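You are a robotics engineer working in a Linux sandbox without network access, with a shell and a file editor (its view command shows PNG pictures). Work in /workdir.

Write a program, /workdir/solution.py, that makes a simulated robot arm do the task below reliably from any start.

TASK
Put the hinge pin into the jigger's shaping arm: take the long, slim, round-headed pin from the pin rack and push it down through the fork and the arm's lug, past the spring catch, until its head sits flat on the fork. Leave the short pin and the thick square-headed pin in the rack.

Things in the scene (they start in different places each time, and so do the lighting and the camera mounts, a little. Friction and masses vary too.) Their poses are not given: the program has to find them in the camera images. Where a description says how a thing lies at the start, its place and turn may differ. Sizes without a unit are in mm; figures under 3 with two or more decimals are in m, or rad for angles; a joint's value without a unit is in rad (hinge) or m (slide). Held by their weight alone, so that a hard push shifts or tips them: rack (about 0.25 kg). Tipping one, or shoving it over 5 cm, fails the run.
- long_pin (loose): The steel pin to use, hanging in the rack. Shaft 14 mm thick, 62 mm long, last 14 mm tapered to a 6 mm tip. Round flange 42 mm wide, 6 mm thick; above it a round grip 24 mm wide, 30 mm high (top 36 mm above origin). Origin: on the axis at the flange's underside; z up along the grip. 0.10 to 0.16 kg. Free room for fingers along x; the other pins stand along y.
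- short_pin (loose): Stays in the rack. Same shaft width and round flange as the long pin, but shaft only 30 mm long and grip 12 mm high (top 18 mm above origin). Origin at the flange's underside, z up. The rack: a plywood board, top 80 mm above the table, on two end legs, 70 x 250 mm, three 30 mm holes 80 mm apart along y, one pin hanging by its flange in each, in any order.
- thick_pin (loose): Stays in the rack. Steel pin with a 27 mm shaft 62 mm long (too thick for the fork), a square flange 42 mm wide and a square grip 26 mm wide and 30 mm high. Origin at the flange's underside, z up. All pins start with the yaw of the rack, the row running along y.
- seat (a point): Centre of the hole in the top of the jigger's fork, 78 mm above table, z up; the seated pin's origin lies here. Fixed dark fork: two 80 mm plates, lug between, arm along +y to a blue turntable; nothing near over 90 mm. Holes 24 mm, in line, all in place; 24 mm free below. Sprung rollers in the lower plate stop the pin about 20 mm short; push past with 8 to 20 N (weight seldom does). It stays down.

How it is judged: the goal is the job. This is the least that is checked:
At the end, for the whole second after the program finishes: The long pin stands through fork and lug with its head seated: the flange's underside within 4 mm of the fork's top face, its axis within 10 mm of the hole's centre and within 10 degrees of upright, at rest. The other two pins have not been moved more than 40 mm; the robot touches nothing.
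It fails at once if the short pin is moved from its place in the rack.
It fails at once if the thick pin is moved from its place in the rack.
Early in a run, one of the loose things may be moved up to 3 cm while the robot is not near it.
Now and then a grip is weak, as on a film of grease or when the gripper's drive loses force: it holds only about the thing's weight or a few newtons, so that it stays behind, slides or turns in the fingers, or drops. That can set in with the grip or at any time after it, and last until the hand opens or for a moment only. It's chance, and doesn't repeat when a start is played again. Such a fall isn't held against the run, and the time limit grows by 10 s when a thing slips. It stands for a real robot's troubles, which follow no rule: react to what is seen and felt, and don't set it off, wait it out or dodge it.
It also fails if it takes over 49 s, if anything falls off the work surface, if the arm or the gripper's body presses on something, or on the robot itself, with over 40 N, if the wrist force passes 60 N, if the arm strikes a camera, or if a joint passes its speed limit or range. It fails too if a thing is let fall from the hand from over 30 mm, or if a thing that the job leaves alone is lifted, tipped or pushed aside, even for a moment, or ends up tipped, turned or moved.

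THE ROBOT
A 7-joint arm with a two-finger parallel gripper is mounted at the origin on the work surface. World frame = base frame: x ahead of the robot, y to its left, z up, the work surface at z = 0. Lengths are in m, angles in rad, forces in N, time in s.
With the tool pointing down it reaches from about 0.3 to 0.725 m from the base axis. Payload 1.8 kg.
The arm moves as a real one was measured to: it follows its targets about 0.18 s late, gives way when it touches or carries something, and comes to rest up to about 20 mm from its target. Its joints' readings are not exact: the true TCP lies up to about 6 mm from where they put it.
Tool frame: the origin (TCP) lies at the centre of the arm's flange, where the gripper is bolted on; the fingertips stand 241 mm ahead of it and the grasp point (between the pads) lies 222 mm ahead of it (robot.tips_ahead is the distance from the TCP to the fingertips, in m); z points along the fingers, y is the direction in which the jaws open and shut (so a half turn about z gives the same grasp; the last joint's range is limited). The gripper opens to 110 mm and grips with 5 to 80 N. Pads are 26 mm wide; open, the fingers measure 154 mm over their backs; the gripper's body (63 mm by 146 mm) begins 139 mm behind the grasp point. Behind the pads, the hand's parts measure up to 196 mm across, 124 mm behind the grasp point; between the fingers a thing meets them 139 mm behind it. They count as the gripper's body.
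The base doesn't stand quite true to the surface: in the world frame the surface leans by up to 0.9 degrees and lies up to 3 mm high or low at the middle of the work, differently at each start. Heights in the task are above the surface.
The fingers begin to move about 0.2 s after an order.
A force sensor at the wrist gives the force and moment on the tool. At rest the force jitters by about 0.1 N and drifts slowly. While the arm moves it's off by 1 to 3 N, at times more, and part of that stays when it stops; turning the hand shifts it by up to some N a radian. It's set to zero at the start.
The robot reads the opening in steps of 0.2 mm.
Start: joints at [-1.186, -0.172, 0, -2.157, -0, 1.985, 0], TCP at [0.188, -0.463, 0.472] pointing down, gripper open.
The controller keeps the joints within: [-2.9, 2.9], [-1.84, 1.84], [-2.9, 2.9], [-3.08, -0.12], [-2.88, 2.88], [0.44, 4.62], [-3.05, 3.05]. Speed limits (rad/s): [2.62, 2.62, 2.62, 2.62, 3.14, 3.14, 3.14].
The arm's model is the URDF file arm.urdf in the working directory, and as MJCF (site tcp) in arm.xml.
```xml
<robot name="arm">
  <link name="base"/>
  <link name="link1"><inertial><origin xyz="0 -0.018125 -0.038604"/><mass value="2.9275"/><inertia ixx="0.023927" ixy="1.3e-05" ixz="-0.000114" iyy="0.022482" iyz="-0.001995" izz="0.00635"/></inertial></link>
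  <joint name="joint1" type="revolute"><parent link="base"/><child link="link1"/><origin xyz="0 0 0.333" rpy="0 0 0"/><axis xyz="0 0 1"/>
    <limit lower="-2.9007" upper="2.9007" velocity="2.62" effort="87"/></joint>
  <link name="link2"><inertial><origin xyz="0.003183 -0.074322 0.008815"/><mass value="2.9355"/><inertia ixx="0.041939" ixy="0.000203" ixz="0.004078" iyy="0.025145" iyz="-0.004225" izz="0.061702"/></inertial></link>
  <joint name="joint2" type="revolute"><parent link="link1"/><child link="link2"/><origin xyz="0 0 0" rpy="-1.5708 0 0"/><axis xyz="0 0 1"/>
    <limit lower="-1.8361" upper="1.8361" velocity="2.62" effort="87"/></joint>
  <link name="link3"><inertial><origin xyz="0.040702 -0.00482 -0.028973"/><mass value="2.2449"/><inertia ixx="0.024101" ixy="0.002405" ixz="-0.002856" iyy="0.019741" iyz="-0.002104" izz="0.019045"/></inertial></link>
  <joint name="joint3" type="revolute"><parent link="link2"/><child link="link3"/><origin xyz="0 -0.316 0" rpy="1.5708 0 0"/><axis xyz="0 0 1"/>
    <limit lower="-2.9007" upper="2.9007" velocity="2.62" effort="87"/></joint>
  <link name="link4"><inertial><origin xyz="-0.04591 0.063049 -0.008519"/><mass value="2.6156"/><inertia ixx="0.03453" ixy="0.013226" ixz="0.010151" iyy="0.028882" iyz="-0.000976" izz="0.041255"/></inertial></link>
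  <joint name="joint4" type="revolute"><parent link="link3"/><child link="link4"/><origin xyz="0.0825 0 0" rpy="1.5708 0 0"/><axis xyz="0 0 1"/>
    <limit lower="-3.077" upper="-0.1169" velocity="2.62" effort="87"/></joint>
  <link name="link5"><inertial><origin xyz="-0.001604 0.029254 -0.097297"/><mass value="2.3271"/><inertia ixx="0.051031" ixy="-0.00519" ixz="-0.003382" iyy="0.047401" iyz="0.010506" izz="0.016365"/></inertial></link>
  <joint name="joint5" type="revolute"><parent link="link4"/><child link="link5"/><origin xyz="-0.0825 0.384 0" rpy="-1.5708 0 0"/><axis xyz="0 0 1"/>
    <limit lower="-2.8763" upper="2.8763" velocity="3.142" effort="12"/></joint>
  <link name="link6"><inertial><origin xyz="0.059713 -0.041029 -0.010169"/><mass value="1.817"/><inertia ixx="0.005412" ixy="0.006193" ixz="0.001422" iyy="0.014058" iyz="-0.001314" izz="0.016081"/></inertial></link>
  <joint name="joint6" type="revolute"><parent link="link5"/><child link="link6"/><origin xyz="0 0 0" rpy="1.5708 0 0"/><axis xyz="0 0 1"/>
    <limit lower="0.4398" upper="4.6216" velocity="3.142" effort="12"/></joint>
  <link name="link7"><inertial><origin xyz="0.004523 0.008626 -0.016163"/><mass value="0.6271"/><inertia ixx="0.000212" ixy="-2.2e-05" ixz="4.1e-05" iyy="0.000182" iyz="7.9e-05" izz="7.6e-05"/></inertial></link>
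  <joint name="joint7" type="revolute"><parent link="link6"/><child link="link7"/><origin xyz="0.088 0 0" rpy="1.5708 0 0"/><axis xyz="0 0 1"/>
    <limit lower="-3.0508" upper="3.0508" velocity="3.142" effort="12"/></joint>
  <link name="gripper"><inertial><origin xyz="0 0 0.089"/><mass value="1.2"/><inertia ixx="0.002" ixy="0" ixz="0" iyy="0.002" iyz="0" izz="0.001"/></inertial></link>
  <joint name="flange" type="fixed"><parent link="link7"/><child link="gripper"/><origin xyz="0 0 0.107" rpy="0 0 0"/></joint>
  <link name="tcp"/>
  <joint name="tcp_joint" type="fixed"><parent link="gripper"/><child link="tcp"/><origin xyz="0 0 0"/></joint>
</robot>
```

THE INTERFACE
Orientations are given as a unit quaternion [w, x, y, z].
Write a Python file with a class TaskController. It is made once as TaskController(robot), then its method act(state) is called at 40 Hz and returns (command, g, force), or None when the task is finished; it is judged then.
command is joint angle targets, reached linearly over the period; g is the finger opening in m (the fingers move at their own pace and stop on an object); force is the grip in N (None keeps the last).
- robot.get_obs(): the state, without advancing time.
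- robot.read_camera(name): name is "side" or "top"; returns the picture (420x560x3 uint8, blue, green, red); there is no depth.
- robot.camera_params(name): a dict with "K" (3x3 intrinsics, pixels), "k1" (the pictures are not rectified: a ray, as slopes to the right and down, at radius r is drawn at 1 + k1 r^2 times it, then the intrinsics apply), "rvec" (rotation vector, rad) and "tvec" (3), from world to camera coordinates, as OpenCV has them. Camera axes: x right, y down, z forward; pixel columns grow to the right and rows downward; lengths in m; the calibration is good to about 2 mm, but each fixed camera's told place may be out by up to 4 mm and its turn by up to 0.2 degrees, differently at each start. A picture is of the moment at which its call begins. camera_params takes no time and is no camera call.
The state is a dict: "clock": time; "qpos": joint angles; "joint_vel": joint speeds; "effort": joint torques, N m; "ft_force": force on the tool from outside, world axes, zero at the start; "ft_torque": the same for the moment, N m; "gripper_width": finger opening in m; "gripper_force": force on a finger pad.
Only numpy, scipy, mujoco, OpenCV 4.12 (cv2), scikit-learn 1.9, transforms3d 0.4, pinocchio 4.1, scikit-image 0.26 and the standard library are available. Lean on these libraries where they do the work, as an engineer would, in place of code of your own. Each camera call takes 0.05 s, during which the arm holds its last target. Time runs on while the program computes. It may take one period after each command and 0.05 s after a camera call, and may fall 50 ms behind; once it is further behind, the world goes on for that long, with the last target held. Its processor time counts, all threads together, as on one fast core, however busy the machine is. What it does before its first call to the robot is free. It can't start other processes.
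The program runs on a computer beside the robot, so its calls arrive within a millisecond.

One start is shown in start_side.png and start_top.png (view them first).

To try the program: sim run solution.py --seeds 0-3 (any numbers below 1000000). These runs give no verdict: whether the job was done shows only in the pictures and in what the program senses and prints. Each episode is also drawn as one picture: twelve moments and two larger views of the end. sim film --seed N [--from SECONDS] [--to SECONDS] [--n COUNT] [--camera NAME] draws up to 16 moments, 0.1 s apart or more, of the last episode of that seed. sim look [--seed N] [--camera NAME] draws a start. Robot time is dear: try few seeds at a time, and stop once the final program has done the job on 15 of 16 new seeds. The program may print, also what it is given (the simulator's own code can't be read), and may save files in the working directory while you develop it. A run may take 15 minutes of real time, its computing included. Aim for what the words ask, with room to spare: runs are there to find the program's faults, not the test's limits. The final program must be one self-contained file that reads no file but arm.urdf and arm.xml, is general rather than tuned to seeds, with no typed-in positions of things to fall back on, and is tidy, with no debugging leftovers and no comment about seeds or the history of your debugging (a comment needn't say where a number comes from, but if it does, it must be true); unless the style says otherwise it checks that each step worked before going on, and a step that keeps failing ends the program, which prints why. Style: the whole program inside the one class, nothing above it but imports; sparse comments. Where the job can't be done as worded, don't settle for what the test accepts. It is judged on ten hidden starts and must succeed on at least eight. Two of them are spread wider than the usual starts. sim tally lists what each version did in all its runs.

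View /workdir/start_side.png

View /workdir/start_top.png

```bash
cd /workdir; ls -la; cat arm.xml; sim --help; nproc
```

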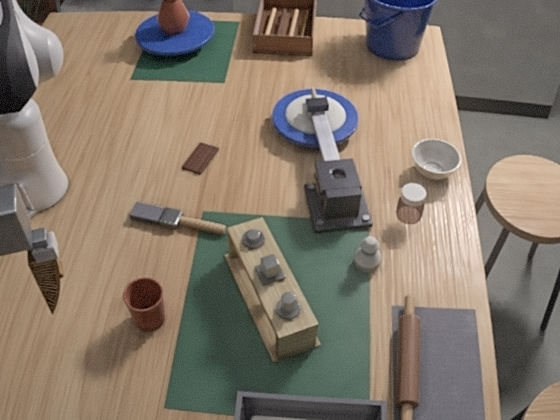

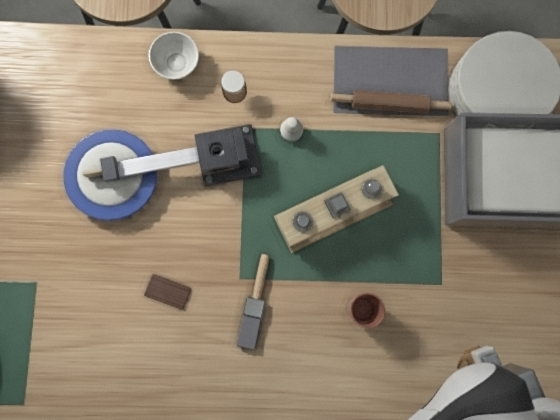

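```text
total 656
drwxr-xr-x  3 agent agent   4096 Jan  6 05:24 .
drwxr-xr-x 23 root  root    4096 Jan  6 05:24 ..
-rw-r--r--  1 agent agent   3543 Jan  1  1970 arm.urdf
-rw-r--r--  1 agent agent   2516 Jan  1  1970 arm.xml
drwxr-xr-x  2 agent agent   4096 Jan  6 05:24 pics
-rw-r--r--  1 agent agent 356038 Jan  1  1970 start_side.png
-rw-r--r--  1 agent agent 292798 Jan  1  1970 start_top.png
<mujoco model="arm">
  <compiler angle="radian" eulerseq="XYZ"/>
  <worldbody>
    <body name="link1" pos="0 0 0.333" euler="0 0 0">
      <joint name="joint1" axis="0 0 1" range="-2.9007 2.9007" armature="0.187"/>
      <inertial pos="0 -0.018125 -0.038604" mass="2.9275" fullinertia="0.023927 0.022482 0.00635 1.3e-05 -0.000114 -0.001995"/>
      <body name="link2" pos="0 0 0" euler="-1.5708 0 0">
        <joint name="joint2" axis="0 0 1" range="-1.8361 1.8361" armature="0.0886"/>
        <inertial pos="0.003183 -0.074322 0.008815" mass="2.9355" fullinertia="0.041939 0.025145 0.061702 0.000203 0.004078 -0.004225"/>
        <body name="link3" pos="0 -0.316 0" euler="1.5708 0 0">
          <joint name="joint3" axis="0 0 1" range="-2.9007 2.9007" armature="0.0942"/>
          <inertial pos="0.040702 -0.00482 -0.028973" mass="2.2449" fullinertia="0.024101 0.019741 0.019045 0.002405 -0.002856 -0.002104"/>
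          <body name="link4" pos="0.0825 0 0" euler="1.5708 0 0">
            <joint name="joint4" axis="0 0 1" range="-3.077 -0.1169" armature="0.119"/>
            <inertial pos="-0.04591 0.063049 -0.008519" mass="2.6156" fullinertia="0.03453 0.028882 0.041255 0.013226 0.010151 -0.000976"/>
            <body name="link5" pos="-0.0825 0.384 0" euler="-1.5708 0 0">
              <joint name="joint5" axis="0 0 1" range="-2.8763 2.8763" armature="0.0706"/>
              <inertial pos="-0.001604 0.029254 -0.097297" mass="2.3271" fullinertia="0.051031 0.047401 0.016365 -0.00519 -0.003382 0.010506"/>
              <body name="link6" pos="0 0 0" euler="1.5708 0 0">
                <joint name="joint6" axis="0 0 1" range="0.4398 4.6216" armature="0.0382"/>
                <inertial pos="0.059713 -0.041029 -0.010169" mass="1.817" fullinertia="0.005412 0.014058 0.016081 0.006193 0.001422 -0.001314"/>
                <body name="link7" pos="0.088 0 0" euler="1.5708 0 0">
                  <joint name="joint7" axis="0 0 1" range="-3.0508 3.0508" armature="0.0348"/>
                  <inertial pos="0.004523 0.008626 -0.016163" mass="0.6271" fullinertia="0.000212 0.000182 7.6e-05 -2.2e-05 4.1e-05 7.9e-05"/>
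                  <body name="gripper" pos="0 0 0.107" euler="0 0 0">
                    <inertial pos="0 0 0.089" mass="1.2" diaginertia="0.002 0.002 0.001"/>
                    <site name="tcp" pos="0 0 0"/>
                  </body>
                </body>
              </body>
            </body>
          </body>
        </body>
      </body>
    </body>
  </worldbody>
</mujoco>usage: sim [-h] {run,look,film,tally} ...

positional arguments:
  {run,look,film,tally}

options:
  -h, --help            show this help message and exit
4
```

```bash
cd /workdir; sim run --help; sim look --help; sim film --help; sim tally; ls pics; for s in 0 1 2 3; do sim look --seed $s; done; ls pics
```

```text
usage: sim run [-h] [--seeds SEEDS] [--film] program

positional arguments:
  program

options:
  -h, --help     show this help message and exit
  --seeds SEEDS
  --film
usage: sim look [-h] [--seed SEED] [--camera CAMERA]

options:
  -h, --help       show this help message and exit
  --seed SEED
  --camera CAMERA
usage: sim film [-h] [--seed SEED] [--from START] [--to STOP] [--n N]
                [--camera CAMERA]

options:
  -h, --help       show this help message and exit
  --seed SEED
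  --from START
  --to STOP
  --n N
  --camera CAMERA
no runs yet
picture: /workdir/pics/look_1.png
picture: /workdir/pics/look_2.png
picture: /workdir/pics/look_3.png
picture: /workdir/pics/look_4.png
look_1.png
look_2.png
look_3.png
look_4.png
```

View /workdir/pics/look_1.png

View /workdir/pics/look_2.png

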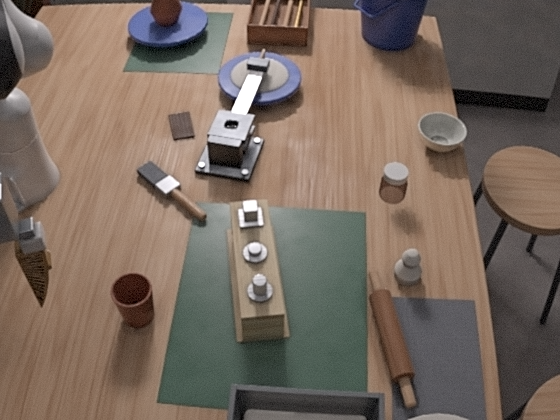

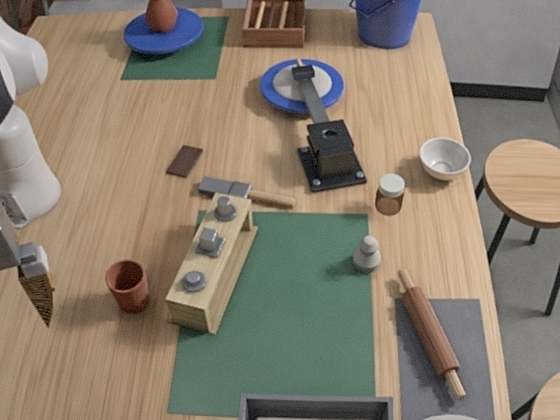

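```bash
cd /workdir; mkdir -p data; cat > grab.py <<'E'
import numpy as np, pickle, os, time
class TaskController:
    def __init__(self, robot): self.r=robot
    def act(self, s):
        r=self.r
        d={n:dict(img=[r.read_camera(n) for _ in range(3)],par=r.camera_params(n)) for n in ('side','top')}
        d['s']=s
        k=len(os.listdir('data'))
        pickle.dump(d,open('data/%03d.pkl'%k,'wb'))
        if k==0: print(s,d['side']['par'],d['top']['par'],[a for a in dir(r) if a[0]!='_'], r.tips_ahead)
        return None
E
time sim run grab.py --seeds 0-0; ls data; time sim run grab.py --seeds 1-11; ls data pics
```

```text
seed 0: ran (1.6 s)
  peaks (forces smoothed over 0.04 s; joint_speed as a share of its limit): {'wrist_N': 0.05, 'joint_speed': 0.0}
  printed:
    {'clock': 0.0, 'qpos': array([-1.18602440e+00, -1.72719250e-01,  4.68990909e-05, -2.16136890e+00,
            2.46586720e-07,  1.98504574e+00,  4.63059147e-05]), 'joint_vel': array([-3.44777402e-03, -1.56829936e-03, -2.80724965e-03, -1.44873081e-04,
            1.82376081e-03,  5.42575748e-03,  2.52694727e-05]), 'effort': array([ -0.07964142, -27.0274655 ,  -0.23578536,  25.70085293,
             0.73435746,   2.79482874,   0.05738439]), 'ft_force': array([0., 0., 0.]), 'ft_torque': array([-0.00400384, -0.00258983, -0.00602241]), 'gripper_force': 0.0, 'gripper_width': 0.110538} {'K': array([[644.02067584,   0.        , 280.14875125],
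           [  0.        , 644.02067584, 202.03943201],
           [  0.        ,   0.        ,   1.        ]]), 'k1': -0.3133425711013516, 'rvec': array([ 2.39324021,  0.08737751, -0.0246057 ]), 'tvec': array([-0.54541732, -0.04078833,  1.32840223])} {'K': array([[577.31908739,   0.        , 279.49718648],
           [  0.        , 577.31908739, 202.9242963 ],
           [  0.        ,   0.        ,   1.        ]]), 'k1': 0.07355340991091512, 'rvec': array([ 2.12527505, -2.13895721,  0.17112218]), 'tvec': array([-0.1197819 ,  0.56457582,  1.16621976])} ['MotionError', 'camera_params', 'get_obs', 'read_camera', 'tips_ahead'] 0.2413
1 run
000.pkl
seed 1: ran (1.6 s)
  peaks (forces smoothed over 0.04 s; joint_speed as a share of its limit): {'wrist_N': 0.05, 'joint_speed': 0.0}
seed 2: ran (1.6 s)
  peaks (forces smoothed over 0.04 s; joint_speed as a share of its limit): {'wrist_N': 0.05, 'joint_speed': 0.0}
seed 3: ran (1.6 s)
  peaks (forces smoothed over 0.04 s; joint_speed as a share of its limit): {'wrist_N': 0.06, 'joint_speed': 0.0}
seed 4: ran (1.6 s)
  peaks (forces smoothed over 0.04 s; joint_speed as a share of its limit): {'wrist_N': 0.04, 'joint_speed': 0.0}
seed 5: ran (1.6 s)
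  peaks (forces smoothed over 0.04 s; joint_speed as a share of its limit): {'wrist_N': 0.05, 'joint_speed': 0.0}
seed 6: ran (1.6 s)
  peaks (forces smoothed over 0.04 s; joint_speed as a share of its limit): {'wrist_N': 0.04, 'joint_speed': 0.0}
seed 7: ran (1.6 s)
  peaks (forces smoothed over 0.04 s; joint_speed as a share of its limit): {'wrist_N': 0.07, 'joint_speed': 0.0}
seed 8: ran (1.6 s)
  peaks (forces smoothed over 0.04 s; joint_speed as a share of its limit): {'wrist_N': 0.05, 'joint_speed': 0.0}
seed 9: ran (1.6 s)
  peaks (forces smoothed over 0.04 s; joint_speed as a share of its limit): {'wrist_N': 0.06, 'joint_speed': 0.0}
seed 10: ran (1.6 s)
  peaks (forces smoothed over 0.04 s; joint_speed as a share of its limit): {'wrist_N': 0.06, 'joint_speed': 0.0}
seed 11: ran (1.6 s)
  peaks (forces smoothed over 0.04 s; joint_speed as a share of its limit): {'wrist_N': 0.06, 'joint_speed': 0.0}
11 run
data:
000.pkl
001.pkl
002.pkl
003.pkl
004.pkl
005.pkl
006.pkl
007.pkl
008.pkl
009.pkl
010.pkl
011.pkl

pics:
look_1.png
look_2.png
look_3.png
look_4.png

real	0m2.410s
user	0m0.026s
sys	0m0.008s

real	0m12.240s
user	0m0.027s
sys	0m0.000s
```

```bash
cd /workdir; cat > dv.py <<'E'
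import numpy as np, pickle, cv2, glob
def load(k): return pickle.load(open('data/%03d.pkl'%k,'rb'))
def proj(p,P):
    R=cv2.Rodrigues(p['rvec'])[0]; c=P@R.T+p['tvec']; u=c[...,:2]/c[...,2:]
    u=u*(1+p['k1']*(u**2).sum(-1,keepdims=True))
    return u*p['K'][0,0]+p['K'][:2,2]
def ortho(img,p,z,x0,x1,y0,y1,res):
    xs=np.arange(x1,x0,-res); ys=np.arange(y1,y0,-res)
    X,Y=np.meshgrid(xs,ys,indexing='ij')
    uv=proj(p,np.stack([X,Y,X*0+z],-1)).astype('f')
    return cv2.remap(img,uv[...,0],uv[...,1],cv2.INTER_CUBIC)
E
python3 -c "
from dv import *
for n in ('top','side'):
    ims=[load(k)[n]['img'][0] for k in range(12)]
    cv2.imwrite('pics/all_%s.png'%n,np.vstack([np.hstack(ims[i:i+3]) for i in range(0,12,3)]))
    for k in range(4):
        d=load(k)[n];p=d['par'];R=cv2.Rodrigues(p['rvec'])[0];print(n,-R.T@p['tvec'],p['K'][0,0],p['k1'],np.std(d['img'][0].astype(float)-d['img'][1])/1.41)
"
```

View /workdir/pics/all_top.png

View /workdir/pics/all_side.png

```text
top [ 0.36336903 -0.12982802  1.24268649] 577.3190873868768 0.07355340991091512 1.4435719162746306
top [ 0.35435158 -0.10489138  1.26483493] 577.3190873868768 0.07355340991091512 1.5388631061883213
top [ 0.35212619 -0.11410636  1.26203001] 577.3190873868768 0.07355340991091512 1.4872483825265082
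top [ 0.36371908 -0.10859565  1.26494688] 577.3190873868768 0.07355340991091512 1.4421090488921575
side [ 0.60291697 -0.89225782  0.95087504] 644.0206758362785 -0.3133425711013516 3.380707532006452
side [ 0.59530313 -0.87731681  0.98190009] 644.0206758362785 -0.3133425711013516 3.129121985728226
side [ 0.56808772 -0.86646442  0.94929169] 644.0206758362785 -0.3133425711013516 3.4061606283126307
side [ 0.6142177  -0.86895834  0.96858936] 644.0206758362785 -0.3133425711013516 2.8916121080613695
```

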